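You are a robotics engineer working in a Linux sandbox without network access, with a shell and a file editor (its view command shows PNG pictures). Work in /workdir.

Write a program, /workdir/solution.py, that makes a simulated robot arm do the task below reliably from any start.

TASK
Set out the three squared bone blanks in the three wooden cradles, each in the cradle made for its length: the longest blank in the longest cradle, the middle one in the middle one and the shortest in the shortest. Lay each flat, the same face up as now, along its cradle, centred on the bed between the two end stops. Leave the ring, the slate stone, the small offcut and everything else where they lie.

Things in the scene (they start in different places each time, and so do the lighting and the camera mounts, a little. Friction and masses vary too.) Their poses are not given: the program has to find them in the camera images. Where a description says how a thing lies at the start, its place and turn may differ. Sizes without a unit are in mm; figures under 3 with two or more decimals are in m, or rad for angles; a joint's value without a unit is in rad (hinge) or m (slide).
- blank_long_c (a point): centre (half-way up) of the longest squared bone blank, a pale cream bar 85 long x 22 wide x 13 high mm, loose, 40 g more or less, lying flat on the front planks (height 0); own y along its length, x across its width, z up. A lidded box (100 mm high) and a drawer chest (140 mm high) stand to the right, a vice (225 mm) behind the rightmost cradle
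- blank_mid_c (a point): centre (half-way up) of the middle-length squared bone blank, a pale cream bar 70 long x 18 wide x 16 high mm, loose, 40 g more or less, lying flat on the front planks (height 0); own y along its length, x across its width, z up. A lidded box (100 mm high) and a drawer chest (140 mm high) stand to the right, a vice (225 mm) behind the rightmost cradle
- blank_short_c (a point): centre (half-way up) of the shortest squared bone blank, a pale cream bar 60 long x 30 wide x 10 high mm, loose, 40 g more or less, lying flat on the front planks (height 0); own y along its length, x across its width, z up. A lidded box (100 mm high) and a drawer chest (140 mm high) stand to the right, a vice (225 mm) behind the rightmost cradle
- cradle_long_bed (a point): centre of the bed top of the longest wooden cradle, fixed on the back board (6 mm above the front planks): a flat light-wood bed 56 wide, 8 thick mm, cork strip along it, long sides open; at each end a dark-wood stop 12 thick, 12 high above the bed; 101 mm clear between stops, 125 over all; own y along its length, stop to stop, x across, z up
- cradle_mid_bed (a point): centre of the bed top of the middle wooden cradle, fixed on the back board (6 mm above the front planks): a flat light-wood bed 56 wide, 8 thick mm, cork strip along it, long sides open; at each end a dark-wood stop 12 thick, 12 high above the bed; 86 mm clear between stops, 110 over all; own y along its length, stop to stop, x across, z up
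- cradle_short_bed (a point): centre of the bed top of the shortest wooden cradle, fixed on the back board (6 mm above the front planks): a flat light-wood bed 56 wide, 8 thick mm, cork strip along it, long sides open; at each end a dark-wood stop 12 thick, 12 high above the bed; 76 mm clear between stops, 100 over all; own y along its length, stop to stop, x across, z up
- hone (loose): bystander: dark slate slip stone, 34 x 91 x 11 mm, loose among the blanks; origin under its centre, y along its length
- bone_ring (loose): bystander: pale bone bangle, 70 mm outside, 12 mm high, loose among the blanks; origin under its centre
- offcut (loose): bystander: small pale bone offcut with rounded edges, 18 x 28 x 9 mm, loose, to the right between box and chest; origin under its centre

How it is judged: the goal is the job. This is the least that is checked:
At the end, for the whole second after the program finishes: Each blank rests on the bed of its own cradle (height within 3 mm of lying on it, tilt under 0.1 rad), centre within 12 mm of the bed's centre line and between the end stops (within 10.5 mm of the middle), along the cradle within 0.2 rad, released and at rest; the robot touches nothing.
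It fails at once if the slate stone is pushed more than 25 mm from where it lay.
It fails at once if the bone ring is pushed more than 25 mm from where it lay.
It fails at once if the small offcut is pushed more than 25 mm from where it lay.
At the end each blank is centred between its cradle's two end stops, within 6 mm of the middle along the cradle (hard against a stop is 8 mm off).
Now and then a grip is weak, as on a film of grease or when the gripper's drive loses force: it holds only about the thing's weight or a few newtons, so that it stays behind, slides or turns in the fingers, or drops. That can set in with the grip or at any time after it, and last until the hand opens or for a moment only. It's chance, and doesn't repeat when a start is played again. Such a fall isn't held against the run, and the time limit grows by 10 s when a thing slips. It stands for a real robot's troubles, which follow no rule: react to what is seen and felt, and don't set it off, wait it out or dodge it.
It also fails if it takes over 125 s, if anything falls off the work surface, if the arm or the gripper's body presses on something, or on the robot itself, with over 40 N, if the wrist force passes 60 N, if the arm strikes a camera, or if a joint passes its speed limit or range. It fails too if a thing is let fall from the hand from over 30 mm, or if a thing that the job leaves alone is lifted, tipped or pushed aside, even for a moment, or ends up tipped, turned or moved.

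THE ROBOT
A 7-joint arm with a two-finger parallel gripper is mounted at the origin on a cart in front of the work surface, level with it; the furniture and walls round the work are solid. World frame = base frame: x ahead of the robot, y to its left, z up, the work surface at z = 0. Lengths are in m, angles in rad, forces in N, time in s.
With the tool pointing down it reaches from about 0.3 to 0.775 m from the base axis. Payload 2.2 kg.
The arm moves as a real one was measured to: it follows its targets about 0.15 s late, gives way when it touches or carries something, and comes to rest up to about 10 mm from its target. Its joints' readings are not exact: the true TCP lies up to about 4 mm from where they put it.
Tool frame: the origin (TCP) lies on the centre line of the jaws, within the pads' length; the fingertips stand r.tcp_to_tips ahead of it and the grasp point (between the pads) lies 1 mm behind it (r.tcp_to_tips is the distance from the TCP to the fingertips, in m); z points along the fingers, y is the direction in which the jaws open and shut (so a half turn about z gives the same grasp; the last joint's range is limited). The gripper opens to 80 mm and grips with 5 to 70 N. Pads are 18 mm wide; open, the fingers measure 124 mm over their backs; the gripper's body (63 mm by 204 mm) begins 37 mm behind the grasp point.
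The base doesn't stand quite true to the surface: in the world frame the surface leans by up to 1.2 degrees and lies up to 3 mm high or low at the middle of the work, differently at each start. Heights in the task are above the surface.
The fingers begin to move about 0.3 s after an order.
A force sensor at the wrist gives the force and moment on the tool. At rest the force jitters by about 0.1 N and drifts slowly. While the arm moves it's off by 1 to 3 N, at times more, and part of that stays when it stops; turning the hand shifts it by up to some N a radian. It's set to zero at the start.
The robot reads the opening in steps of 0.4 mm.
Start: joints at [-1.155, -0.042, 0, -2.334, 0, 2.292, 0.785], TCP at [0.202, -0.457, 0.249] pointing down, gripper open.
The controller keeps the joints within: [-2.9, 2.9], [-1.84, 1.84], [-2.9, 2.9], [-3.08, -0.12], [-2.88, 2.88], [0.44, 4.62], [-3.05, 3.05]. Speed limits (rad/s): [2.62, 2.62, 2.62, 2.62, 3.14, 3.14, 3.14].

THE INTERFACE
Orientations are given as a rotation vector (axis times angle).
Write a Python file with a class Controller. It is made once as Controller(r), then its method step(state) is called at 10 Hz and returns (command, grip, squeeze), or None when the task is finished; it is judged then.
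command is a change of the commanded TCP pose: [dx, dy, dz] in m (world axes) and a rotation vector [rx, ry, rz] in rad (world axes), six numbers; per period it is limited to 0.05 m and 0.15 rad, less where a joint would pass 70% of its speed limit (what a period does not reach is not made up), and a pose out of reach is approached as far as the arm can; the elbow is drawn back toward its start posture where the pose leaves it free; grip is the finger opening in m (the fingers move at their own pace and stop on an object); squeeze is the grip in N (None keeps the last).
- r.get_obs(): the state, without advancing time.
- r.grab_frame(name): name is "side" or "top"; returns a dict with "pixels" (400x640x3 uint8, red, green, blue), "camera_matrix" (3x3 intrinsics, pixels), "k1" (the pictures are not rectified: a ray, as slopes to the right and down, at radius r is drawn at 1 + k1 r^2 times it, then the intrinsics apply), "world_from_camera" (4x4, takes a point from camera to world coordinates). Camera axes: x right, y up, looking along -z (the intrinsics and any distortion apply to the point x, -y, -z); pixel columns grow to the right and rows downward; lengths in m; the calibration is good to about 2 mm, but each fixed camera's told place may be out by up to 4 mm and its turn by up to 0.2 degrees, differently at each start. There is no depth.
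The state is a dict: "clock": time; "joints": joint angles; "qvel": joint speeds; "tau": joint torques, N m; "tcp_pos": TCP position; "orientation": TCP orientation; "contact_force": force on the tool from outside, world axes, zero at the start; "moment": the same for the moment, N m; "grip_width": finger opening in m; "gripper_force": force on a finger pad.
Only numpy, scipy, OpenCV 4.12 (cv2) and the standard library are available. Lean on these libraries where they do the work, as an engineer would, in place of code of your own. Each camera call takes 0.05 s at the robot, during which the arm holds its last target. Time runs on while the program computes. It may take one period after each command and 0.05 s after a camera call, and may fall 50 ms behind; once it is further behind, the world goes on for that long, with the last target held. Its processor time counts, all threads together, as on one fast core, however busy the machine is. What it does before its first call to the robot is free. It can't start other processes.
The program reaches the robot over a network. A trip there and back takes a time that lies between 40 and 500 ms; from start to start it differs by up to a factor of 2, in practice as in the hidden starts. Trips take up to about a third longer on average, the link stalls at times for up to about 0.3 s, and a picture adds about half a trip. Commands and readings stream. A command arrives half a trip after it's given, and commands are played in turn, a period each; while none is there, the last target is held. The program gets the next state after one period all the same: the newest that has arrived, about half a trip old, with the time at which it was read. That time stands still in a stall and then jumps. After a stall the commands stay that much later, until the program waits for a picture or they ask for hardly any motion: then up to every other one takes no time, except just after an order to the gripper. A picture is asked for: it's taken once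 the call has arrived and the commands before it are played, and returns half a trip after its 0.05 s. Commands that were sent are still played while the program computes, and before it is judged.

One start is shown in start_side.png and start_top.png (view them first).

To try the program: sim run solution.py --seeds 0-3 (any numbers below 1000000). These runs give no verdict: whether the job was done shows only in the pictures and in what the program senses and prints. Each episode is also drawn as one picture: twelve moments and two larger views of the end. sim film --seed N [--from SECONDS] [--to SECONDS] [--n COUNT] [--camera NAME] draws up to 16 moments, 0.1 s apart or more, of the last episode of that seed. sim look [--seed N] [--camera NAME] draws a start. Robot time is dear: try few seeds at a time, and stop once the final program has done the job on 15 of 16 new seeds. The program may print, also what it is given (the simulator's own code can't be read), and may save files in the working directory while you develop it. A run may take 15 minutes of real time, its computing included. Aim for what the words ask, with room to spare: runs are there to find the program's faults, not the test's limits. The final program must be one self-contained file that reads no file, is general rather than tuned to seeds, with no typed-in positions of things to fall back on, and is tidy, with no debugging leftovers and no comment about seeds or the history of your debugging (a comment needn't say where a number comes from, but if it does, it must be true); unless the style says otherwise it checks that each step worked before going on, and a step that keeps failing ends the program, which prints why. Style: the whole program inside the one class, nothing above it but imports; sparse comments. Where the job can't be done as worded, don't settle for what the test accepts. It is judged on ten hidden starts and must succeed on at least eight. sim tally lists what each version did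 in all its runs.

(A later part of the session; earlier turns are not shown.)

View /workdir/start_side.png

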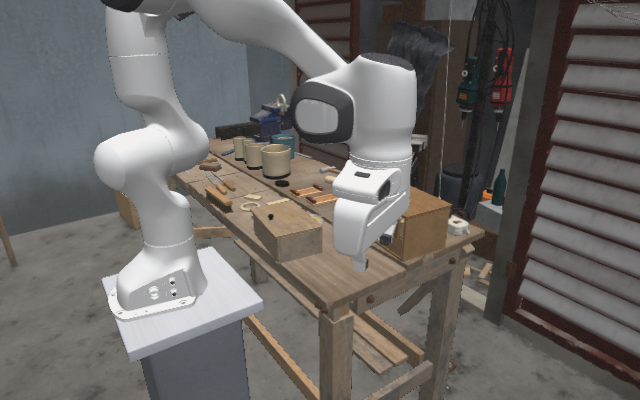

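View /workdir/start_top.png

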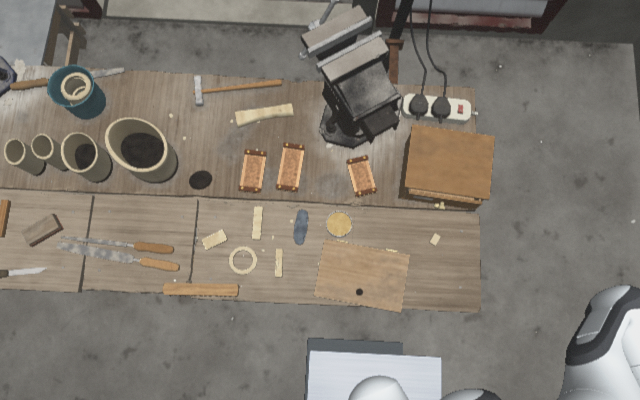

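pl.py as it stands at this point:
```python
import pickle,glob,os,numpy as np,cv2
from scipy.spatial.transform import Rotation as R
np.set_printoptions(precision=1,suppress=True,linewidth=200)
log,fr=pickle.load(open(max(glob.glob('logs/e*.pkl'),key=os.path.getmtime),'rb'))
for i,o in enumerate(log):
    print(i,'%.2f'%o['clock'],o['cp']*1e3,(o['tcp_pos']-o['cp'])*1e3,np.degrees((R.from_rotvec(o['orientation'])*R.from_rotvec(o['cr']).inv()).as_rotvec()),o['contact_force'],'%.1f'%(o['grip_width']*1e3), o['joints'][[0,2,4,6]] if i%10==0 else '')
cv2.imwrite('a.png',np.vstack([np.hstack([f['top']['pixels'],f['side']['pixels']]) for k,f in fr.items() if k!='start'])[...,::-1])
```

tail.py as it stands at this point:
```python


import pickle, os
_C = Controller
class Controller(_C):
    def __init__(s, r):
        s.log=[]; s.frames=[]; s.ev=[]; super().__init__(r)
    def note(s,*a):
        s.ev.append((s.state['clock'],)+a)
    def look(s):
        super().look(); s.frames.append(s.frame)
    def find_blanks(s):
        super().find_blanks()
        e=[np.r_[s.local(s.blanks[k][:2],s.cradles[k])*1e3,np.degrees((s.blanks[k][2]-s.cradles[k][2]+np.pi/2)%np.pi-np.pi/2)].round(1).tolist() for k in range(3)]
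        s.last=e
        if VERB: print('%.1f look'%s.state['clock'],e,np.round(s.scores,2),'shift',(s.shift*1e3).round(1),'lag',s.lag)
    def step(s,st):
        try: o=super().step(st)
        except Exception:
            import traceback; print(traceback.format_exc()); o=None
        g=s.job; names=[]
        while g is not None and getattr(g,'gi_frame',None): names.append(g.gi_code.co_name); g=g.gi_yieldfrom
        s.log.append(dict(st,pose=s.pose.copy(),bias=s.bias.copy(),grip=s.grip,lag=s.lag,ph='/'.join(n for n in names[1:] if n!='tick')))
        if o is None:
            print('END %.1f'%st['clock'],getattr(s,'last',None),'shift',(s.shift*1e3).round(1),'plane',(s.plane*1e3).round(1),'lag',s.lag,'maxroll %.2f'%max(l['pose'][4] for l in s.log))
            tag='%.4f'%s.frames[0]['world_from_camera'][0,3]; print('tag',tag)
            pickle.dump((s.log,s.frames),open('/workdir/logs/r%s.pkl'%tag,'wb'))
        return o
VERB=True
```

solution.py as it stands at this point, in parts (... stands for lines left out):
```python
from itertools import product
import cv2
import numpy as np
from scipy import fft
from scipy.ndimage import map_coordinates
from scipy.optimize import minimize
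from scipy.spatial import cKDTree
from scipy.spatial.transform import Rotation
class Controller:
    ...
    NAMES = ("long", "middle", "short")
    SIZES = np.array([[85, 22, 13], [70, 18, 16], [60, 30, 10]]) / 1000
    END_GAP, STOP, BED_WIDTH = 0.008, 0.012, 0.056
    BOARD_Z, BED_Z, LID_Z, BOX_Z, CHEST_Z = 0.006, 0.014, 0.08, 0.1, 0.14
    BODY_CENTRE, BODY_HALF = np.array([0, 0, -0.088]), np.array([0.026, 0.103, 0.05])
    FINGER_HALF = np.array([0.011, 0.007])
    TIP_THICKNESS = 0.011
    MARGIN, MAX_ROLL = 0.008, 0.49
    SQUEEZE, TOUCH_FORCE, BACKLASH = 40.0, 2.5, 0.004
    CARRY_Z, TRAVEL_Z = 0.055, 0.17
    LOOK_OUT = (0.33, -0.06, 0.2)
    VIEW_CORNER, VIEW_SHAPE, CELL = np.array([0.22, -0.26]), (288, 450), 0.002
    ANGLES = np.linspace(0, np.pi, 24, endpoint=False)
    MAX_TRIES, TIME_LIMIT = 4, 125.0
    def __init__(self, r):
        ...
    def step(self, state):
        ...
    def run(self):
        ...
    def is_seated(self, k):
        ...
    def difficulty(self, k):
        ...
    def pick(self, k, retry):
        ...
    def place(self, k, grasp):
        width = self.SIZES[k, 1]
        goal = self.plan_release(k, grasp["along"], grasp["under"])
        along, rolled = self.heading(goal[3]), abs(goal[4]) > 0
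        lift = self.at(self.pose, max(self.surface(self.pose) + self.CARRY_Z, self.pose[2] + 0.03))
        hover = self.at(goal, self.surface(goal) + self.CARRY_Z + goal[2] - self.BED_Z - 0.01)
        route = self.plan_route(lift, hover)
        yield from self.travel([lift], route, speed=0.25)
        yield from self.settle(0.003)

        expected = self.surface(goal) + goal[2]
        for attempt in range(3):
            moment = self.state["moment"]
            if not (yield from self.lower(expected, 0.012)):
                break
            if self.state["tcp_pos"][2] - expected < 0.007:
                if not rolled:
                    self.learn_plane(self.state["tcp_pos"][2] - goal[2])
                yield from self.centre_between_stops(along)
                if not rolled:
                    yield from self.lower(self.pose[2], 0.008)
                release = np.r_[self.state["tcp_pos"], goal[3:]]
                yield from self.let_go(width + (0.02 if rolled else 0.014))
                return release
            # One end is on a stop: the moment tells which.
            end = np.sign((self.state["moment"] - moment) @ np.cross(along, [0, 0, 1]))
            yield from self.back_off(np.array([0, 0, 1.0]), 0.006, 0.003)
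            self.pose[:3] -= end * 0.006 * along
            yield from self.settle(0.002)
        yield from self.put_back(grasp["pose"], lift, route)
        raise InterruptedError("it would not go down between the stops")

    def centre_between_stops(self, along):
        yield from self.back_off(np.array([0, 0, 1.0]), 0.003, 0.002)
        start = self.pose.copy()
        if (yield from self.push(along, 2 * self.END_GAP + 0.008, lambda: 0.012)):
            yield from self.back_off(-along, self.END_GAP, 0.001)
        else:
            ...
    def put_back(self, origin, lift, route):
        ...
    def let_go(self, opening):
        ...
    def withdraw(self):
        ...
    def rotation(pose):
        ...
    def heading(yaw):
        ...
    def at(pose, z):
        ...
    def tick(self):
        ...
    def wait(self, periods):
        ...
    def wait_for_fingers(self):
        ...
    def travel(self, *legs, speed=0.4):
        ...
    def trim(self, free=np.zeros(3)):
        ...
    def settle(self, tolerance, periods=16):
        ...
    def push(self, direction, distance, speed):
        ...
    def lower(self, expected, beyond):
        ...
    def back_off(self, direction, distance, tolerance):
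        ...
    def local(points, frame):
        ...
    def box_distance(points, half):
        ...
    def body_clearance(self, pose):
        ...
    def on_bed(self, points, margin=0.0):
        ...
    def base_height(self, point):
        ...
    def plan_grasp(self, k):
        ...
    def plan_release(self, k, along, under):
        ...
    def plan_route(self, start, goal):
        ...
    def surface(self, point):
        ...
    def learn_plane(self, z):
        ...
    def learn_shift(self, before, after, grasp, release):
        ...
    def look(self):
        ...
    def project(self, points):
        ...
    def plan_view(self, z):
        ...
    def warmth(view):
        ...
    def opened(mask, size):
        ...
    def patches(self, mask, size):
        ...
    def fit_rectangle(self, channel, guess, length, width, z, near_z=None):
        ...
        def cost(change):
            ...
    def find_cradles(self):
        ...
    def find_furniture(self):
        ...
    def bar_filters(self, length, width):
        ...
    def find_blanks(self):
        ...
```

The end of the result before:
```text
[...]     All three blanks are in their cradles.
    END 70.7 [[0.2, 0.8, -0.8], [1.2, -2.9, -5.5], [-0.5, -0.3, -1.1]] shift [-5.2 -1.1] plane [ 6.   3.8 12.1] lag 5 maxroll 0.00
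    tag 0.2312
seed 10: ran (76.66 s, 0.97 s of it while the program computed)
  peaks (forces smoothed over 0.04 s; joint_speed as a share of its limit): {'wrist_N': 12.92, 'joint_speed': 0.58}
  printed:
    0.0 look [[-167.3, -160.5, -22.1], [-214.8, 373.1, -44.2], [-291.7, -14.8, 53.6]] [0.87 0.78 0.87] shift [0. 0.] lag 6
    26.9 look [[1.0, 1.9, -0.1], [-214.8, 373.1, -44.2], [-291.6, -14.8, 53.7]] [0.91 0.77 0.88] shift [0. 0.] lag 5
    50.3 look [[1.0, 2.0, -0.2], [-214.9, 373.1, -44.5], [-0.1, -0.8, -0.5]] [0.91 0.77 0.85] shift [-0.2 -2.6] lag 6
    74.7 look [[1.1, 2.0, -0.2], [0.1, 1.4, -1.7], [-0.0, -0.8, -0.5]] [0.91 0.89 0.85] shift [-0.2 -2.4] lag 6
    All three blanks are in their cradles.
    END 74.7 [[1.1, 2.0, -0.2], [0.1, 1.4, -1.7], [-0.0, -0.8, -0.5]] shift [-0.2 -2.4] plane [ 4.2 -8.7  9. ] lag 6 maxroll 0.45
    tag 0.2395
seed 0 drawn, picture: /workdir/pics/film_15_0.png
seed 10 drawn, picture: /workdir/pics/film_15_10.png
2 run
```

View /workdir/pics/film_15_10.png

```bash
cd /workdir; cat > pl.py <<'E'
import pickle,sys,numpy as np
from scipy.spatial.transform import Rotation as R
from solution import Controller as C
np.set_printoptions(precision=1,suppress=True,linewidth=220)
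log,fr=pickle.load(open('logs/r%s.pkl'%sys.argv[1],'rb'))
t0,t1=float(sys.argv[2]),float(sys.argv[3]); st=int(sys.argv[4]) if len(sys.argv)>4 else 1
for i,o in enumerate(log):
    if t0<=o['clock']<=t1 and i%st==0:
        print('%.1f'%o['clock'],o['tcp_pos']*1e3,'e',(o['tcp_pos']-o['pose'][:3])*1e3,'b',o['bias']*1e3,'r',np.degrees((R.from_rotvec(o['orientation'])*C.rotation(o['pose']).inv()).as_rotvec()),'F',o['contact_force'],'%.1f %.0f'%(o['grip_width']*1e3,o['gripper_force']),o['ph'].replace('centre_between_stops','cbs'))
E
python3 pl.py 0.2395 53 72
```

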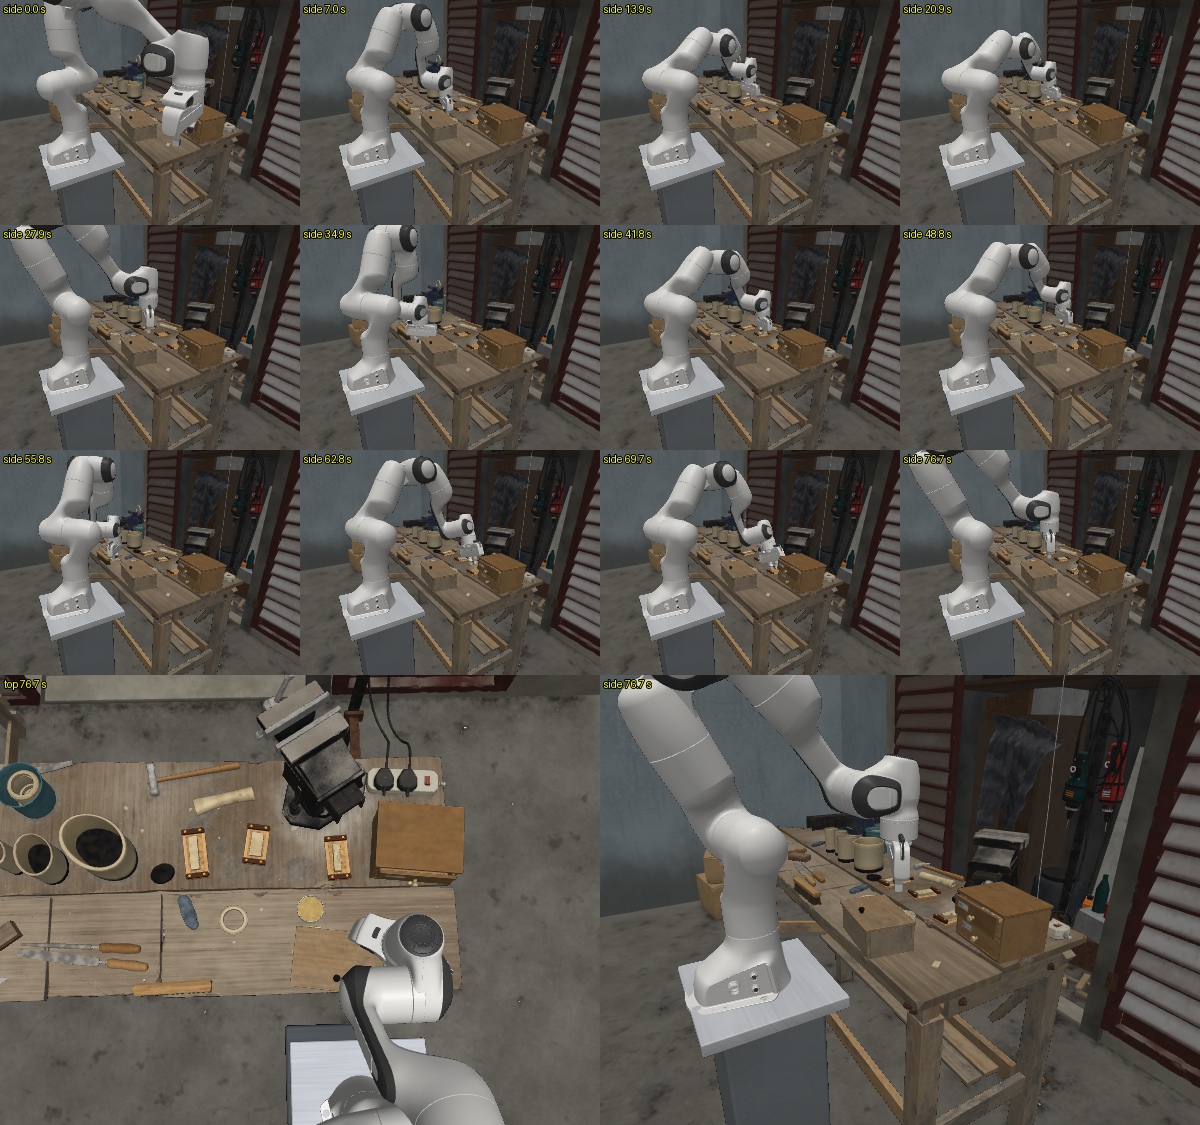

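```text
53.1 [352.4 384.5 112.5] e [-0.5 -6.1 66.2] b [ 4.7  2.4 -2.5] r [-0.1  1.4  0.3] F [0.6 0.3 1. ] 46.1 0 pick/travel
53.2 [351.8 383.6  97.7] e [-1.1 -6.9 51.4] b [ 4.7  2.4 -2.5] r [-0.2  1.5  0.2] F [ 1.5  0.4 -0.1] 46.1 0 pick/settle/wait
53.3 [351.  383.4  80.4] e [-1.9 -7.1 34.1] b [ 4.7  2.4 -2.5] r [-0.2  1.6  0.2] F [ 1.8 -0.4 -0.3] 46.1 0 pick/settle/wait
53.4 [351.  384.   64.3] e [-1.9 -6.5 18. ] b [ 4.7  2.4 -2.5] r [-0.2  1.7  0.2] F [ 0.6 -0.6 -1.8] 46.1 0 pick/settle/wait
53.5 [351.4 384.4  57.7] e [-1.5 -6.1 11.3] b [ 4.7  2.4 -2.5] r [-0.2  1.7  0.2] F [ 1.3  0.4 -0.7] 46.1 0 pick/settle/wait
53.6 [352.7 385.6  47.9] e [-0.2 -4.9  1.5] b [ 4.7  2.4 -2.5] r [-0.2  1.6  0.2] F [ 1.6  0.1 -0.5] 46.1 0 pick/settle/wait
53.7 [353.5 386.3  45.7] e [ 0.6 -4.2 -0.7] b [ 4.7  2.4 -2.5] r [-0.2  1.5  0.2] F [ 0.9  0.  -1.6] 46.1 0 pick/settle/wait
53.8 [354.2 386.9  45.8] e [ 1.3 -3.6 -0.5] b [ 4.7  2.4 -2.5] r [-0.3  1.3  0.3] F [ 1.1  0.1 -0. ] 46.1 0 pick/settle/wait
53.9 [354.7 387.2  46. ] e [ 1.7 -3.3 -0.3] b [ 4.   3.8 -2.3] r [-0.3  1.1  0.3] F [ 0.9 -0.2  0.2] 46.1 0 pick/settle
54.0 [354.9 387.1  45.9] e [ 1.9 -3.5 -0.5] b [ 3.5  4.6 -2.2] r [-0.4  1.1  0.4] F [ 1.1 -0.5  0.1] 46.1 0 pick/settle
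54.1 [355.  386.9  45.7] e [ 2.1 -3.6 -0.6] b [ 3.1  5.2 -2.1] r [-0.5  1.   0.4] F [ 1.2 -0.3 -0. ] 46.1 0 pick/settle
54.2 [355.2 386.8  45.6] e [ 2.3 -3.8 -0.8] b [ 2.8  5.6 -1.9] r [-0.6  0.9  0.5] F [ 1.7 -0.1  0.2] 46.1 0 pick/settle
54.3 [355.3 386.7  45.5] e [ 2.4 -3.8 -0.9] b [ 2.6  5.9 -1.8] r [-0.6  0.8  0.5] F [1.5 0.2 0. ] 46.1 0 pick/settle
54.4 [355.4 386.9  45.5] e [ 2.5 -3.6 -0.9] b [ 2.5  5.9 -1.7] r [-0.7  0.7  0.5] F [ 1.2 -0.4  0.1] 46.1 0 pick/settle
54.5 [354.8 388.1  45.6] e [ 1.9 -2.4 -0.7] b [ 2.6  5.5 -1.7] r [-0.7  0.7  0.5] F [ 0.9 -0.3  0.3] 46.1 0 pick/settle
54.6 [354.1 389.2  45.8] e [ 1.2 -1.3  2.4] b [ 2.7  5.2 -1.7] r [-0.7  0.6  0.5] F [ 1.3 -0.2  0.4] 46.1 0 pick/lower/push
54.7 [353.7 389.9  45.8] e [ 0.8 -0.6  5.5] b [ 2.7  5.2 -1.7] r [-0.7  0.6  0.4] F [ 1.2 -0.1  0. ] 46.1 0 pick/lower/push
54.8 [353.5 390.3  45.8] e [ 0.6 -0.2  8.4] b [ 2.6  5.3 -1.7] r [-0.7  0.6  0.3] F [ 1.2  0.2 -0. ] 46.1 0 pick/lower/push
54.9 [353.4 390.4  45.7] e [ 0.5 -0.1 11.4] b [ 2.5  5.4 -1.7] r [-0.7  0.6  0.2] F [1.4 0.1 0.4] 46.1 0 pick/lower/push
55.0 [353.4 390.4  45.7] e [ 0.5 -0.1 14.3] b [ 2.4  5.6 -1.7] r [-0.7  0.6  0. ] F [ 1.2 -0.1  0.4] 46.1 0 pick/lower/push
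55.1 [353.5 390.3  45.6] e [ 0.6 -0.2 17.2] b [ 2.2  5.8 -1.7] r [-0.7  0.6 -0. ] F [ 1.5 -0.2  0.2] 46.1 0 pick/lower/push
55.2 [353.7 389.7  44.8] e [ 0.8 -0.8 19.5] b [ 2.   6.1 -1.7] r [-0.8  0.6 -0.2] F [ 0.8 -0.9  0.5] 46.1 0 pick/lower/push
55.3 [353.4 389.3  42.9] e [ 0.5 -1.2 20.5] b [ 2.1  6.2 -1.7] r [-0.9  0.6 -0.3] F [ 1.1 -0.4 -0.3] 46.1 0 pick/lower/push
55.4 [352.6 389.   39.3] e [-0.3 -1.5 18.4] b [ 2.5  6.4 -1.7] r [-0.9  0.7 -0.3] F [ 1.5 -0.1  0.2] 46.1 0 pick/lower/push
55.5 [351.9 388.8  35.8] e [-1.  -1.7 16.3] b [ 2.9  6.6 -1.7] r [-0.9  0.7 -0.4] F [ 1.1 -0.1 -0.2] 46.1 0 pick/lower/push
55.6 [351.5 388.7  32.7] e [-1.4 -1.8 14.6] b [ 3.3  6.9 -1.7] r [-0.8  0.7 -0.5] F [ 1.2 -0.6  0.2] 46.1 0 pick/lower/push
55.7 [351.3 388.9  29.9] e [-1.6 -1.6 13.2] b [ 3.6  7.  -1.7] r [-0.8  0.7 -0.5] F [ 1.   0.2 -0.1] 46.1 0 pick/lower/push
55.8 [351.2 389.1  27.2] e [-1.7 -1.4 11.9] b [ 3.7  7.1 -1.7] r [-0.8  0.7 -0.5] F [ 0.4 -0.1 -0. ] 46.1 0 pick/lower/push
55.9 [351.4 389.4  24.7] e [-1.5 -1.2 10.7] b [ 3.6  7.2 -1.7] r [-0.8  0.7 -0.5] F [ 1.  -0.4  0.2] 46.1 0 pick/lower/push
56.0 [351.9 389.6  23. ] e [-1.  -0.9 10.4] b [ 3.5  7.1 -1.7] r [-0.8  0.7 -0.5] F [ 1.4 -0.7  0.1] 46.1 0 pick/lower/push
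56.1 [352.4 389.9  21.8] e [-0.5 -0.6 10.7] b [ 3.2  7.1 -1.7] r [-0.8  0.7 -0.5] F [ 1.6 -0.   0.3] 46.1 0 pick/lower/push
56.2 [352.9 390.3  20.5] e [ 0.  -0.2 10.8] b [ 3.1  7.  -1.7] r [-0.8  0.7 -0.5] F [1.9 0.2 0.1] 46.1 0 pick/lower/push
56.3 [353.1 390.4  19.3] e [ 0.2 -0.1 11. ] b [ 3.1  7.  -1.7] r [-0.8  0.7 -0.5] F [ 1.2 -0.5 -0.1] 46.1 0 pick/lower/push
56.4 [353.1 390.5  18.4] e [ 0.2 -0.  11.5] b [ 3.2  7.  -1.7] r [-0.8  0.7 -0.5] F [ 2.  -0.3 -0.3] 46.1 0 pick/lower/push
56.5 [353.  390.5  16.3] e [ 0.1  0.  10.7] b [ 3.4  7.1 -1.7] r [-0.8  0.7 -0.5] F [ 1.2 -0.6  0.1] 46.1 0 pick/lower/push
56.6 [352.9 390.6  15.2] e [0.  0.1 9.7] b [ 3.4  7.1 -1.7] r [-0.8  0.7 -0.5] F [-1.7 -3.6  5.7] 46.1 3 pick/lower/push/wait
56.7 [352.9 390.6  15.2] e [-0.   0.1 -2.5] b [3.4 7.1 2.3] r [-0.8  0.7 -0.5] F [-1.2 -3.4  7.2] 46.1 4 pick/back_off/settle/wait
56.8 [352.9 390.6  15.1] e [-0.   0.1 -2.5] b [3.4 7.1 2.3] r [-0.8  0.7 -0.5] F [-1.1 -3.2  8.2] 46.1 4 pick/back_off/settle/wait
56.9 [352.9 390.6  15.1] e [-0.   0.1 -2.5] b [3.4 7.1 2.3] r [-0.8  0.7 -0.5] F [-1.8 -4.1  9.5] 46.1 5 pick/back_off/settle/wait
57.0 [352.9 390.6  15.1] e [-0.   0.1 -2.6] b [3.4 7.1 2.3] r [-0.8  0.7 -0.5] F [-1.9 -4.  10.8] 46.1 5 pick/back_off/settle/wait
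57.1 [352.9 390.6  15.1] e [-0.   0.1 -2.6] b [3.4 7.1 2.3] r [-0.8  0.7 -0.5] F [-2.3 -4.4 11.6] 46.1 6 pick/back_off/settle/wait
57.2 [353.2 391.   15.5] e [ 0.3  0.5 -2.1] b [3.4 7.1 2.3] r [-0.7  0.7 -0.5] F [ 1.  -0.7 -0.7] 46.1 0 pick/back_off/settle/wait
57.3 [354.9 392.9  16.9] e [ 2.   2.3 -0.8] b [3.4 7.1 2.3] r [-0.5  0.5 -0.5] F [2.1 0.1 0.1] 46.1 0 pick/back_off/settle/wait
57.4 [355.9 394.   17.7] e [3.  3.5 0.1] b [2.2 5.6 2.2] r [-0.3  0.5 -0.5] F [ 1.8  0.1 -0. ] 46.1 0 pick/back_off/settle
57.5 [355.9 394.1  17.7] e [3.  3.6 0.1] b [1.5 4.8 2.2] r [-0.3  0.5 -0.5] F [ 1.3 -0.2  0.1] 46.1 0 pick/back_off/settle
57.6 [355.9 394.1  17.7] e [2.9 3.6 0.1] b [1.1 4.3 2.2] r [-0.3  0.5 -0.5] F [ 1.3 -0.3  0.1] 46.1 0 pick/back_off/settle
57.7 [355.8 394.1  17.7] e [2.9 3.6 0. ] b [0.8 3.9 2.2] r [-0.4  0.5 -0.5] F [ 1.1 -0.4  0.2] 46.1 0 pick/back_off/settle
57.8 [355.8 394.1  17.7] e [ 2.9  3.6 -0. ] b [0.7 3.8 2.2] r [-0.4  0.5 -0.5] F [ 1.4 -0.1  0. ] 46.1 0 pick/back_off/settle
57.9 [355.8 394.1  17.7] e [ 2.9  3.6 -0. ] b [0.6 3.7 2.2] r [-0.4  0.5 -0.5] F [ 1.2 -0.1  0.2] 46.1 0 pick/back_off/settle
58.0 [355.9 394.   17.6] e [ 3.   3.5 -0. ] b [0.5 3.6 2.3] r [-0.4  0.5 -0.5] F [ 1.2 -0.1 -0.1] 46.1 0 pick/back_off/settle
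58.1 [355.7 393.8  17.5] e [ 2.8  3.3 -0.2] b [0.1 3.1 2.3] r [-0.4  0.5 -0.5] F [ 1.7 -0.1  0.2] 46.1 0 pick/back_off/settle
58.2 [355.5 393.5  17.3] e [ 2.6  3.  -0.4] b [-0.4  2.6  2.4] r [-0.4  0.5 -0.5] F [ 1.1 -0.  -0.1] 46.1 0 pick/back_off/settle
58.3 [355.1 393.   16.9] e [ 2.2  2.5 -0.7] b [-0.7  2.2  2.7] r [-0.5  0.6 -0.5] F [ 1.4 -0.4 -0. ] 46.1 0 pick/back_off/settle
58.4 [355.  392.9  16.8] e [ 2.1  2.4 -0.8] b [-0.9  1.9  2.8] r [-0.5  0.6 -0.5] F [ 1.5 -0.2 -0.1] 46.1 0 pick/back_off/settle
58.5 [355.  392.8  16.8] e [ 2.1  2.3 -0.9] b [-1.1  1.7  2.9] r [-0.5  0.6 -0.5] F [ 1.4 -0.7  0.2] 46.1 0 pick/back_off/settle
58.6 [354.8 392.7  16.7] e [ 1.9  2.2 -1. ] b [-1.1  1.7  2.9] r [-0.5  0.6 -0.5] F [ 1.5 -0.3 -0.3] 46.1 0 pick/wait_for_fingers/wait
58.7 [354.4 392.3  16.4] e [ 1.5  1.8 -1.3] b [-1.1  1.7  2.9] r [-0.5  0.6 -0.5] F [ 1.1 -0.1  0.3] 46.1 0 pick/wait_for_fingers/wait
58.8 [354.1 391.9  16.1] e [ 1.1  1.4 -1.6] b [-1.1  1.7  2.9] r [-0.6  0.7 -0.5] F [ 1.  -0.2  0.1] 46.1 0 pick/wait_for_fingers/wait
58.9 [353.8 391.6  15.9] e [ 0.9  1.1 -1.7] b [-1.1  1.7  2.9] r [-0.6  0.7 -0.5] F [ 1.5 -0.4 -0.1] 46.1 0 pick/wait_for_fingers/wait
59.0 [353.7 391.5  16. ] e [ 0.8  1.  -1.7] b [-1.1  1.7  2.9] r [-0.6  0.7 -0.5] F [ 1.1 -0.2 -0.3] 46.1 0 pick/wait_for_fingers/wait
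59.1 [353.5 391.3  16.3] e [ 0.6  0.8 -1.4] b [-1.1  1.7  2.9] r [-0.6  0.7 -0.5] F [ 1.6 -0.2  0.1] 46.1 0 pick/wait_for_fingers/wait
59.2 [353.5 391.2  16.4] e [ 0.6  0.7 -1.3] b [-1.1  1.7  2.9] r [-0.6  0.7 -0.5] F [ 1.1 -0.6 -0.1] 46.1 0 pick/wait_for_fingers/wait
59.3 [353.4 391.2  16.5] e [ 0.5  0.7 -1.2] b [-1.1  1.7  2.9] r [-0.6  0.7 -0.5] F [ 1.2 -0.2 -0.1] 43.1 0 pick/wait_for_fingers/wait
59.4 [353.4 391.2  16.4] e [ 0.5  0.6 -1.2] b [-1.1  1.7  2.9] r [-0.6  0.7 -0.5] F [ 1.6 -0.4  0. ] 32.9 0 pick/wait_for_fingers/wait
59.5 [353.4 391.1  16.4] e [ 0.5  0.6 -1.2] b [-1.1  1.7  2.9] r [-0.6  0.7 -0.5] F [ 1.2 -0.2 -0.1] 22.7 0 pick/wait_for_fingers/wait
59.6 [353.4 391.1  16.5] e [ 0.5  0.6 -1.2] b [-1.1  1.7  2.9] r [-0.6  0.7 -0.5] F [ 1.5 -0.3 -0.4] 17.8 40 pick/wait_for_fingers/wait
59.7 [353.4 391.1  16.4] e [ 0.4  0.6 -3.4] b [-1.1  1.7  2.9] r [-0.6  0.7 -0.5] F [ 1.2 -0.1  0. ] 17.8 40 place/travel
59.8 [353.4 391.1  16.5] e [ 0.4  0.6 -7.8] b [-1.1  1.7  2.9] r [-0.6  0.7 -0.5] F [ 1.4 -0.1  0.1] 17.8 40 place/travel
59.9 [353.4 391.1  16.5] e [  0.5   0.6 -14.5] b [-1.1  1.7  2.9] r [-0.6  0.7 -0.5] F [ 1.4 -0.1 -0.1] 17.8 40 place/travel
60.0 [353.4 391.1  16.5] e [  0.4   0.6 -23.3] b [-1.1  1.7  2.9] r [-0.6  0.7 -0.5] F [1.4 0.  0.3] 17.8 40 place/travel
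60.1 [353.4 391.1  16.5] e [  0.5   0.6 -32.1] b [-1.1  1.7  2.9] r [-0.6  0.7 -0.5] F [ 1.3 -0.4  0. ] 17.8 40 place/travel
60.2 [353.5 391.2  16.7] e [  0.5   0.7 -38.6] b [-1.1  1.7  2.9] r [-0.6  0.7 -0.5] F [ 1.5 -0.2 -0.5] 17.8 40 place/travel
60.3 [354.  391.7  18.3] e [ -2.2   4.8 -41.4] b [-1.1  1.7  2.9] r [-0.5  0.6 -0.7] F [ 1.8 -0.1 -0.6] 17.8 40 place/travel
60.4 [355.2 392.9  22.5] e [ -7.6  13.1 -39.4] b [-1.1  1.7  2.9] r [-0.2  0.3 -1.2] F [ 1.6  0.3 -0.8] 17.8 40 place/travel
60.5 [356.  393.7  26.2] e [-16.7  24.8 -35.7] b [-1.1  1.7  2.9] r [ 0.   0.1 -1.8] F [ 1.3 -0.1 -0.8] 17.8 40 place/travel
60.6 [357.5 395.2  36.6] e [-28.3  40.7 -25.3] b [-1.1  1.7  2.9] r [ 0.6 -0.4 -2.7] F [ 0.8 -1.  -0.3] 17.8 40 place/travel
60.7 [357.8 395.3  47.4] e [-44.5  58.8 -14.6] b [-1.1  1.7  2.9] r [ 0.7 -0.6 -3.8] F [1.4 1.1 0.5] 17.8 40 place/travel
60.8 [358.2 394.   55. ] e [-60.6  75.5  -7. ] b [-1.1  1.7  2.9] r [ 0.7 -0.6 -4.9] F [ 0.3 -0.3 -1.3] 17.8 40 place/travel
60.9 [360.4 390.4  59. ] e [-74.9  89.9  -3. ] b [-1.1  1.7  2.9] r [ 0.5 -0.7 -5.8] F [0.5 0.9 0.1] 17.8 40 place/travel
61.0 [367.9 380.8  61.1] e [-83.9  98.2  -0.9] b [-1.1  1.7  2.9] r [ 0.3 -0.8 -6.5] F [-1.1 -0.7 -0. ] 17.8 40 place/travel
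61.1 [379.  367.7  60.7] e [-89.2 103.1  -1.4] b [-1.1  1.7  2.9] r [ 0.1 -0.9 -7.1] F [-0.3  0.7  0. ] 17.8 40 place/travel
61.2 [394.3 350.5  60.4] e [-90.5 103.9  -1.8] b [-1.1  1.7  2.9] r [-0.1 -0.9 -7.5] F [ 2.   0.7 -0.8] 17.8 40 place/travel
61.3 [409.9 332.   60.4] e [-91.3 103.5  -1.8] b [-1.1  1.7  2.9] r [-0.2 -1.  -7.8] F [3.6 0.3 0.7] 17.8 40 place/travel
61.4 [427.4 309.6  60.5] e [-90.3  99.1  -1.6] b [-1.1  1.7  2.9] r [-0.3 -1.  -7.9] F [ 0.5  0.1 -1.2] 17.8 40 place/travel
61.5 [441.6 292.2  61.6] e [-90.6 100.6  -0.6] b [-1.1  1.7  2.9] r [ 0.6 -1.6 -8.8] F [ 0.8 -0.5 -2.4] 17.8 40 place/travel
61.6 [457.9 272.6  63.9] e [-86.7 100.9   1.7] b [-1.1  1.7  2.9] r [  2.1  -2.6 -10.3] F [-0.6 -0.9 -1.8] 17.8 40 place/travel
61.7 [472.7 254.4  66.8] e [-82.1 103.4   4.5] b [-1.1  1.7  2.9] r [  4.5  -3.8 -12.7] F [-0.8 -1.2 -1.8] 17.8 40 place/travel
61.8 [486.6 237.4  69.1] e [-76.7 108.2   6.8] b [-1.1  1.7  2.9] r [  7.8  -5.1 -16. ] F [ 0.  -0.5 -1.2] 17.8 40 place/travel
61.9 [498.1 223.6  70.2] e [-71.4 117.1   7.7] b [-1.1  1.7  2.9] r [ 12.   -6.4 -20.2] F [ 3.   0.6 -0. ] 17.8 40 place/travel
62.0 [515.8 202.3  70.2] e [-60.  118.4   7.7] b [-1.1  1.7  2.9] r [ 16.3  -7.1 -23.9] F [ 1.3 -0.4 -1.8] 17.8 40 place/travel
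62.1 [526.2 188.6  69.7] e [-54.7 122.8   7.2] b [-1.1  1.7  2.9] r [ 19.6  -7.  -26.7] F [ 1.6 -0.1 -0.4] 17.8 40 place/travel
62.2 [542.8 162.8  68.9] e [-41.8 110.7   6.3] b [-1.1  1.7  2.9] r [ 20.9  -5.7 -26.6] F [ 2.8 -0.6 -0.1] 17.8 40 place/travel
62.3 [550.8 146.7  68.7] e [-36.3 103.6   6.1] b [-1.1  1.7  2.9] r [ 20.9  -4.6 -25.9] F [ 2.   0.3 -1.3] 17.8 40 place/travel
62.4 [559.1 124.5  68.3] e [-29.3  85.9   5.7] b [-1.1  1.7  2.9] r [ 18.4  -3.3 -22.4] F [ 0.9  1.2 -0.5] 17.8 40 place/travel
62.5 [564.2 106.6  67.7] e [-24.2  68.    5. ] b [-1.1  1.7  2.9] r [ 15.4  -2.3 -18.5] F [ 2.7  1.5 -0.9] 17.8 40 place/settle/wait
62.6 [570.3  83.1  66.4] e [-18.   44.5   3.8] b [-1.1  1.7  2.9] r [ 11.3  -1.4 -13.4] F [ 1.6  0.1 -0.3] 17.8 40 place/settle/wait
62.7 [575.9  62.2  65. ] e [-12.5  23.6   2.4] b [-1.1  1.7  2.9] r [ 7.5 -0.9 -8.7] F [ 2.1 -0.2 -1.4] 17.8 40 place/settle/wait
62.8 [577.8  54.5  64.5] e [-10.6  16.    1.8] b [-1.1  1.7  2.9] r [ 6.  -0.7 -6.7] F [ 2.5 -0.3 -0.1] 17.8 40 place/settle/wait
62.9 [580.7  43.4  64.4] e [-7.6  4.9  1.7] b [-1.1  1.7  2.9] r [ 3.2 -0.4 -3.3] F [ 1.8  0.4 -1.2] 17.8 40 place/settle/wait
63.0 [581.6  41.1  64.8] e [-6.7  2.6  2.2] b [-1.1  1.7  2.9] r [ 2.3 -0.3 -2.3] F [ 1.3 -0.8 -0.4] 17.8 40 place/settle/wait
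63.1 [582.1  41.3  65.4] e [-6.2  2.7  2.8] b [-1.1  1.7  2.9] r [ 2.  -0.3 -1.7] F [ 0.5 -0.3 -0.6] 17.8 40 place/settle/wait
63.2 [582.3  41.8  65.7] e [-6.   3.2  3.1] b [1.3 0.5 1.7] r [ 1.9 -0.3 -1.4] F [ 0.9 -0.1 -0.6] 17.8 40 place/settle
63.3 [582.4  41.7  65.9] e [-5.9  3.1  3.3] b [ 2.7 -0.3  0.9] r [ 1.8 -0.3 -1.3] F [ 0.7  0.2 -0.5] 17.8 40 place/settle
63.4 [582.5  41.2  66. ] e [-5.9  2.7  3.4] b [ 3.5 -0.5  0.3] r [ 1.8 -0.2 -1.3] F [ 0.9  0.1 -0.7] 17.8 40 place/settle
63.5 [582.5  41.1  66.1] e [-5.8  2.5  3.5] b [ 4.  -0.6 -0. ] r [ 1.7 -0.2 -1.3] F [ 1.1  0.2 -0.7] 17.8 40 place/settle
63.6 [582.5  41.   66.1] e [-5.8  2.4  3.5] b [ 4.3 -0.6 -0.2] r [ 1.7 -0.2 -1.2] F [ 1.1  0.1 -0.7] 17.8 40 place/settle
63.7 [582.7  40.8  66.1] e [-5.6  2.2  3.4] b [ 4.4 -0.6 -0.3] r [ 1.7 -0.2 -1.2] F [ 0.8  0.8 -0.6] 17.8 40 place/settle
63.8 [584.3  39.5  65.7] e [-4.1  0.9  3. ] b [ 3.8 -0.  -0.2] r [ 1.5 -0.2 -1.2] F [ 0.7  0.2 -0.3] 17.8 40 place/settle
63.9 [585.7  38.4  64.8] e [-2.7 -0.2  2.2] b [ 3.9  0.2 -0.3] r [ 1.4 -0.3 -1.1] F [ 0.8  0.5 -0.4] 17.8 40 place/settle
64.0 [586.7  38.1  63.9] e [-1.7 -0.5  4.3] b [ 4.2  0.2 -0.4] r [ 1.4 -0.2 -1.1] F [ 0.7 -0.5 -0.3] 17.8 40 place/lower/push
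64.1 [587.3  38.1  63.3] e [-1.  -0.5  6.7] b [ 4.4  0.1 -0.4] r [ 1.3 -0.2 -1. ] F [ 1.3  0.2 -0.5] 17.8 40 place/lower/push
64.2 [587.8  38.1  63.1] e [-0.6 -0.5  9.5] b [ 4.5  0.  -0.4] r [ 1.3 -0.3 -1. ] F [ 1.2  0.2 -0.6] 17.8 40 place/lower/push
64.3 [587.9  38.1  63.1] e [-0.5 -0.4 12.5] b [ 4.6 -0.1 -0.4] r [ 1.3 -0.3 -1. ] F [ 0.9 -0.1 -0.2] 17.8 40 place/lower/push
64.4 [587.9  38.4  63.1] e [-0.5 -0.2 15.5] b [ 4.7 -0.2 -0.4] r [ 1.3 -0.3 -1. ] F [ 0.7  0.3 -0.9] 17.8 40 place/lower/push
64.5 [587.6  38.8  62.6] e [-0.8  0.2 18. ] b [ 4.7 -0.2 -0.4] r [ 1.3 -0.2 -0.9] F [ 1.4  0.1 -0.1] 17.8 40 place/lower/push
64.6 [586.9  38.6  60.8] e [-1.4  0.  19.2] b [ 4.9 -0.  -0.4] r [ 1.2 -0.  -0.9] F [1.  0.5 0.1] 17.8 40 place/lower/push
64.7 [586.3  38.1  57.8] e [-2.1 -0.5 17.5] b [ 5.5  0.3 -0.4] r [ 1.   0.2 -0.9] F [ 1.  -0.1 -0.9] 17.8 40 place/lower/push
64.8 [586.   37.5  54.3] e [-2.4 -1.  15.5] b [ 6.   0.6 -0.4] r [ 0.9  0.4 -0.9] F [ 1.4 -0.3 -0.7] 17.8 40 place/lower/push
64.9 [585.9  37.2  51.6] e [-2.4 -1.4 14.2] b [ 6.4  0.9 -0.4] r [ 0.7  0.6 -0.8] F [ 1.6 -0.2 -0.5] 17.8 40 place/lower/push
65.0 [585.8  36.9  48.9] e [-2.5 -1.7 12.9] b [ 6.7  1.2 -0.4] r [ 0.6  0.8 -0.8] F [ 0.7 -0.6 -0.7] 17.8 40 place/lower/push
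65.1 [585.6  36.7  46. ] e [-2.7 -1.9 11.4] b [ 7.   1.4 -0.4] r [ 0.4  0.9 -0.8] F [ 0.7  0.  -0.5] 17.8 40 place/lower/push
65.2 [585.8  36.7  44.1] e [-2.6 -1.8 10.9] b [ 7.1  1.5 -0.4] r [ 0.4  1.  -0.7] F [ 0.3 -0.1 -0.6] 17.8 40 place/lower/push
65.3 [586.3  36.9  42.5] e [-2.  -1.7 10.6] b [ 7.   1.5 -0.4] r [ 0.3  1.  -0.6] F [ 1.   0.2 -0.8] 17.8 40 place/lower/push
65.4 [587.2  37.2  41.1] e [-1.2 -1.4 10.6] b [ 6.9  1.6 -0.4] r [ 0.3  1.  -0.6] F [ 1.4 -0.4 -0.9] 17.8 40 place/lower/push
65.5 [587.6  37.4  40.2] e [-0.8 -1.2 11.2] b [ 6.8  1.7 -0.4] r [ 0.2  1.  -0.5] F [ 1.   0.  -0.8] 17.8 40 place/lower/push
65.6 [588.   37.7  38.6] e [-0.3 -0.9 10.9] b [ 6.8  1.7 -0.4] r [ 0.2  1.1 -0.4] F [ 0.7  0.  -1.1] 17.8 40 place/lower/push
65.7 [588.3  37.7  37. ] e [-0.  -0.8 10.8] b [ 6.8  1.9 -0.4] r [ 0.1  1.1 -0.4] F [ 1.4 -0.2 -0.8] 17.8 40 place/lower/push
65.8 [588.4  37.7  35.8] e [ 0.1 -0.8 11. ] b [ 6.8  2.  -0.4] r [ 0.1  1.1 -0.3] F [ 1.2  0.3 -0.4] 17.8 40 place/lower/push
65.9 [588.5  37.7  34.3] e [ 0.1 -0.9 10.8] b [ 6.9  2.2 -0.4] r [ 0.1  1.1 -0.2] F [ 0.8 -0.1 -0.2] 17.8 40 place/lower/push
66.0 [588.4  37.7  33.2] e [ 0.1 -0.9 11.2] b [ 6.9  2.3 -0.4] r [ 0.1  1.1 -0.2] F [ 0.7 -0.2 -1. ] 17.8 40 place/lower/push
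66.1 [588.6  37.7  32.3] e [ 0.2 -0.9 10.3] b [ 6.9  2.3 -0.4] r [ 0.   1.1 -0.1] F [-0.7 -0.2  2.5] 17.8 42 place/lower/push/wait
66.2 [588.5  37.7  32.3] e [ 0.2 -0.8 -3. ] b [6.9 2.3 3.6] r [-0.   1.1 -0.1] F [-0.8 -0.   3.3] 17.8 43 place/cbs/back_off/settle/wait
66.3 [588.5  37.8  32.3] e [ 0.2 -0.8 -3.1] b [6.9 2.3 3.6] r [-0.1  1.1 -0.1] F [-0.4 -0.1  4.5] 17.8 43 place/cbs/back_off/settle/wait
66.4 [588.5  37.8  32.2] e [ 0.1 -0.8 -3.1] b [6.9 2.3 3.6] r [-0.1  1.1 -0.1] F [-0.5 -0.4  5.2] 17.8 44 place/cbs/back_off/settle/wait
66.5 [588.4  37.8  32.1] e [ 0.1 -0.8 -3.2] b [6.9 2.3 3.6] r [-0.2  1.1 -0.1] F [-0.5 -0.4  6.6] 17.8 45 place/cbs/back_off/settle/wait
66.6 [588.5  37.8  32.1] e [ 0.1 -0.8 -3.2] b [6.9 2.3 3.6] r [-0.2  1.1 -0.1] F [-0.9 -0.4  6.8] 17.8 45 place/cbs/back_off/settle/wait
66.7 [589.2  37.8  32.8] e [ 0.9 -0.7 -2.5] b [6.9 2.3 3.6] r [-0.2  1.  -0.1] F [ 0.7  0.  -1.4] 17.8 40 place/cbs/back_off/settle/wait
66.8 [592.2  38.2  35. ] e [ 3.8 -0.4 -0.3] b [6.9 2.3 3.6] r [-0.2  0.6 -0.2] F [ 1.7  0.8 -0.6] 17.8 40 place/cbs/back_off/settle/wait
66.9 [593.9  38.5  36.3] e [ 5.6 -0.1  1. ] b [4.7 2.3 3.2] r [-0.2  0.4 -0.2] F [ 1.3  0.1 -0.8] 17.8 40 place/cbs/back_off/settle
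67.0 [594.   38.6  36.4] e [5.6 0.  1.1] b [3.3 2.3 2.9] r [-0.2  0.4 -0.2] F [ 1.2 -0.  -0.6] 17.8 40 place/cbs/back_off/settle
67.1 [594.   38.7  36.4] e [5.6 0.1 1.1] b [2.5 2.2 2.8] r [-0.2  0.4 -0.2] F [ 1.3 -0.2 -0.8] 17.8 40 place/cbs/back_off/settle
67.2 [594.   38.7  36.5] e [5.6 0.1 1.2] b [2.  2.2 2.6] r [-0.2  0.4 -0.2] F [ 1.2 -0.2 -1.1] 17.8 40 place/cbs/back_off/settle
67.3 [594.   38.8  36.5] e [5.6 0.2 1.2] b [1.7 2.1 2.6] r [-0.2  0.4 -0.2] F [ 1.  -0.2 -0.9] 17.8 40 place/cbs/back_off/settle
67.4 [593.   38.9  36. ] e [4.6 0.4 0.6] b [2.  2.  2.7] r [-0.2  0.5 -0.2] F [ 1.7 -0.1 -0.5] 17.8 40 place/cbs/back_off/settle
67.5 [592.   38.9  35.4] e [3.7 0.3 0.1] b [2.5 2.  3. ] r [-0.3  0.6 -0.1] F [ 1.  -0.1 -0.5] 17.8 40 place/cbs/back_off/settle
67.6 [591.5  38.7  35.2] e [ 3.1  0.1 -0.1] b [2.1 2.1 3.2] r [-0.3  0.6 -0.1] F [ 0.8  0.1 -0.6] 17.8 40 place/cbs/back_off/settle
67.7 [591.3  38.6  35.1] e [ 2.9  0.  -0.2] b [1.4 2.1 3.2] r [-0.4  0.7 -0.1] F [ 1.  -0.  -0.6] 17.8 40 place/cbs/back_off/settle
67.8 [591.3  38.5  35.2] e [ 3.  -0.1 -0.2] b [0.7 2.2 3.1] r [-0.4  0.7 -0.1] F [ 1.2 -0.1 -0.3] 17.8 40 place/cbs/back_off/settle
67.9 [591.4  38.3  35.2] e [ 3.  -0.3 -0.1] b [-0.   2.3  2.9] r [-0.4  0.6 -0.1] F [ 1.3 -0.2 -0.5] 17.8 40 place/cbs/back_off/settle
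68.0 [591.4  38.2  35.3] e [ 3.  -0.3 -0. ] b [-0.5  2.4  2.8] r [-0.4  0.6 -0.1] F [ 1.4  0.3 -0.3] 17.8 40 place/cbs/back_off/settle
68.1 [591.3  38.4  35.2] e [ 4.2 -0.1 -0.1] b [-0.5  2.3  2.8] r [-0.4  0.6 -0.1] F [ 1.  -0.3 -0.7] 17.8 40 place/cbs/push
68.2 [590.8  38.5  35. ] e [ 4.8  0.1 -0.3] b [-0.5  2.2  3. ] r [-0.5  0.7 -0.1] F [ 0.7  0.1 -1. ] 17.8 40 place/cbs/push
68.3 [590.1  38.6  34.6] e [ 5.3  0.2 -0.7] b [-0.5  2.1  3.4] r [-0.5  0.8 -0.1] F [ 0.8 -0.6 -0.3] 17.8 40 place/cbs/push
68.4 [589.5  38.6  34.3] e [ 5.9  0.3 -1. ] b [-0.5  2.1  3.7] r [-0.6  0.8 -0. ] F [ 1.3 -0.2 -0.3] 17.8 40 place/cbs/push
68.5 [588.7  38.4  33.9] e [ 6.3  0.1 -1.4] b [-0.5  2.2  4. ] r [-0.6  0.9 -0. ] F [ 1.2 -0.4 -0.3] 17.8 40 place/cbs/push
68.6 [587.8  38.2  33.7] e [ 6.6 -0.  -1.6] b [-0.5  2.4  4.2] r [-0.6  1.  -0. ] F [ 1.2 -0.1 -0.9] 17.8 40 place/cbs/push
68.7 [586.5  37.9  34. ] e [ 6.5 -0.2 -1.3] b [-0.5  2.6  4.2] r [-0.7  1.1 -0. ] F [ 0.6 -0.1 -0.5] 17.8 40 place/cbs/push
68.8 [585.4  37.8  34.4] e [ 6.6 -0.2 -0.9] b [-0.5  2.7  4. ] r [-0.7  1.1 -0. ] F [ 0.8 -0.2 -0.5] 17.8 40 place/cbs/push
68.9 [584.   37.9  35. ] e [ 6.4 -0.  -0.3] b [-0.5  2.7  3.7] r [-0.7  1.2 -0. ] F [ 1.2 -0.  -0.5] 17.8 40 place/cbs/push
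69.0 [582.8  38.1  35.3] e [ 6.4  0.2 -0. ] b [-0.5  2.5  3.6] r [-0.6  1.2 -0. ] F [ 0.7  0.2 -0.7] 17.8 40 place/cbs/push
69.1 [581.5  38.2  35.3] e [ 6.3  0.4 -0. ] b [-0.5  2.3  3.7] r [-0.6  1.2  0. ] F [ 1.4  0.  -0.4] 17.8 40 place/cbs/push
69.2 [581.3  38.4  35.4] e [7.3 0.7 0.1] b [-0.5  2.2  3.8] r [-0.5  1.1  0.1] F [ 2.4 -0.3 -0.7] 17.8 40 place/cbs/push
69.3 [581.2  38.4  35.4] e [8.4 0.7 0.1] b [-0.5  2.2  3.9] r [-0.5  1.   0.2] F [ 2.9 -0.1 -0.6] 17.8 40 place/cbs/push
69.4 [581.1  38.4  35.5] e [8.4 0.7 0.2] b [-0.5  2.2  3.9] r [-0.4  1.   0.2] F [ 4.1  0.1 -0.9] 17.8 40 place/cbs/push/wait
69.5 [581.1  38.4  35.6] e [-8.  -0.2  0.3] b [3.5 2.4 3.9] r [-0.3  0.8  0.3] F [ 5.1 -0.  -0.7] 17.8 40 place/cbs/back_off/settle/wait
69.6 [581.   38.4  35.6] e [-8.1 -0.2  0.3] b [3.5 2.4 3.9] r [-0.2  0.7  0.3] F [ 6.1  0.4 -0.9] 17.8 40 place/cbs/back_off/settle/wait
69.7 [580.9  38.5  35.7] e [-8.1 -0.1  0.4] b [3.5 2.4 3.9] r [-0.1  0.6  0.4] F [ 6.6  0.  -1.3] 17.8 40 place/cbs/back_off/settle/wait
69.8 [581.4  38.6  36.1] e [-7.6 -0.   0.8] b [3.5 2.4 3.9] r [-0.1  0.5  0.4] F [ 0.7 -0.3 -1.2] 17.8 40 place/cbs/back_off/settle/wait
69.9 [585.8  39.9  39. ] e [-3.2  1.3  3.7] b [3.5 2.4 3.9] r [ 0.1 -0.   0.3] F [ 1.2  0.4 -0.1] 17.8 40 place/cbs/back_off/settle/wait
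70.0 [589.5  41.1  41.4] e [0.4 2.4 6.1] b [3.5 2.4 3.9] r [ 0.2 -0.4  0.3] F [ 1.4  0.  -0.2] 17.8 40 place/cbs/back_off/settle/wait
70.1 [589.8  41.1  41.6] e [0.7 2.5 6.3] b [3.5 2.4 3.9] r [ 0.2 -0.5  0.2] F [ 0.9 -0.1 -1. ] 17.8 40 place/cbs/back_off/settle/wait
70.2 [589.7  41.1  41.4] e [0.6 2.5 6.1] b [3.2 1.4 1.5] r [ 0.2 -0.5  0.2] F [ 0.9 -0.  -0.8] 17.8 40 place/cbs/back_off/settle
70.3 [589.6  41.1  41.3] e [0.5 2.5 6. ] b [3.1 0.8 0.1] r [ 0.2 -0.4  0.2] F [ 1.   0.  -0.5] 17.8 40 place/cbs/back_off/settle
70.4 [589.6  41.1  41.3] e [0.5 2.5 6. ] b [ 3.1  0.5 -0.8] r [ 0.2 -0.4  0.2] F [ 1.  -0.1 -0.7] 17.8 40 place/cbs/back_off/settle
70.5 [589.5  41.   41.1] e [0.5 2.4 5.8] b [ 3.   0.3 -1.2] r [ 0.2 -0.4  0.2] F [ 1.3  0.2 -0.2] 17.8 40 place/cbs/back_off/settle
70.6 [589.1  40.3  40.1] e [0.  1.7 4.8] b [ 3.2  0.5 -1.1] r [ 0.2 -0.3  0.2] F [ 1.  -0.3 -0.8] 17.8 40 place/cbs/back_off/settle
70.7 [588.2  39.3  38.2] e [-0.9  0.7  2.9] b [ 3.7  1.  -0.2] r [ 0.  -0.2  0.1] F [ 0.4 -0.5 -0.7] 17.8 40 place/cbs/back_off/settle
70.8 [587.6  38.7  36.9] e [-1.5  0.1  1.6] b [4.2 1.5 0.8] r [-0.  -0.   0.1] F [ 0.7  0.1 -0.6] 17.8 40 place/cbs/back_off/settle
70.8 [587.4  38.5  36.6] e [-1.6 -0.1  1.3] b [4.5 1.5 0.5] r [-0.  -0.   0.1] F [ 0.6 -0.3 -0.5] 17.8 40 place/cbs/back_off/settle
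71.0 [587.6  38.6  36.6] e [-1.5 -0.1  1.3] b [ 4.5  1.3 -0.2] r [-0.  -0.   0.1] F [ 1.1 -0.  -0.6] 17.8 40 place/cbs/back_off/settle
71.1 [588.2  38.8  37. ] e [-0.9  0.2  1.7] b [ 4.3  0.9 -1.1] r [-0.  -0.1  0.1] F [ 1.2 -0.2 -0.5] 17.8 40 place/cbs/back_off/settle
71.2 [588.6  38.9  37.3] e [-0.4  0.3  2. ] b [ 4.   0.5 -1.9] r [ 0.  -0.1  0.1] F [ 1.1 -0.  -0.4] 17.8 40 place/cbs/back_off/settle
71.3 [589.2  39.2  37.7] e [0.1 0.5 2.4] b [ 3.6  0.3 -2.6] r [ 0.  -0.2  0.1] F [ 1.1 -0.3 -0.2] 17.8 40 place/cbs/back_off/settle
71.4 [589.5  39.3  37.8] e [0.4 0.7 2.5] b [ 3.6  0.3 -2.6] r [ 0.  -0.2  0.1] F [ 1.3 -0.4 -0.6] 17.8 40 place/let_go/wait_for_fingers/wait
71.5 [589.4  39.3  37.7] e [0.4 0.6 2.4] b [ 3.6  0.3 -2.6] r [ 0.  -0.2  0.1] F [ 1.2  0.  -0.4] 17.8 40 place/let_go/wait_for_fingers/wait
71.6 [589.2  39.1  37.2] e [0.1 0.5 1.9] b [ 3.6  0.3 -2.6] r [ 0.  -0.2  0.1] F [ 0.4  0.1 -0.2] 17.8 40 place/let_go/wait_for_fingers/wait
71.7 [588.7  38.9  36.3] e [-0.4  0.3  1. ] b [ 3.6  0.3 -2.6] r [-0.  -0.1  0.1] F [ 1.  -0.2 -0.3] 17.8 40 place/let_go/wait_for_fingers/wait
71.8 [588.4  38.6  35.6] e [-0.7  0.   0.3] b [ 3.6  0.3 -2.6] r [-0.1 -0.   0. ] F [ 0.9 -0.4 -0.5] 17.8 40 place/let_go/wait_for_fingers/wait
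71.9 [588.2  38.4  35.2] e [-0.9 -0.2 -0.1] b [ 3.6  0.3 -2.6] r [-0.1  0.   0. ] F [ 0.8  0.2 -0.5] 17.8 40 place/let_go/wait_for_fingers/wait
72.0 [588.2  38.4  35.2] e [-0.9 -0.2 -0.1] b [ 3.6  0.3 -2.6] r [-0.1 -0.   0. ] F [ 1.1 -0.1 -0.6] 17.8 40 place/let_go/wait_for_fingers/wait
```

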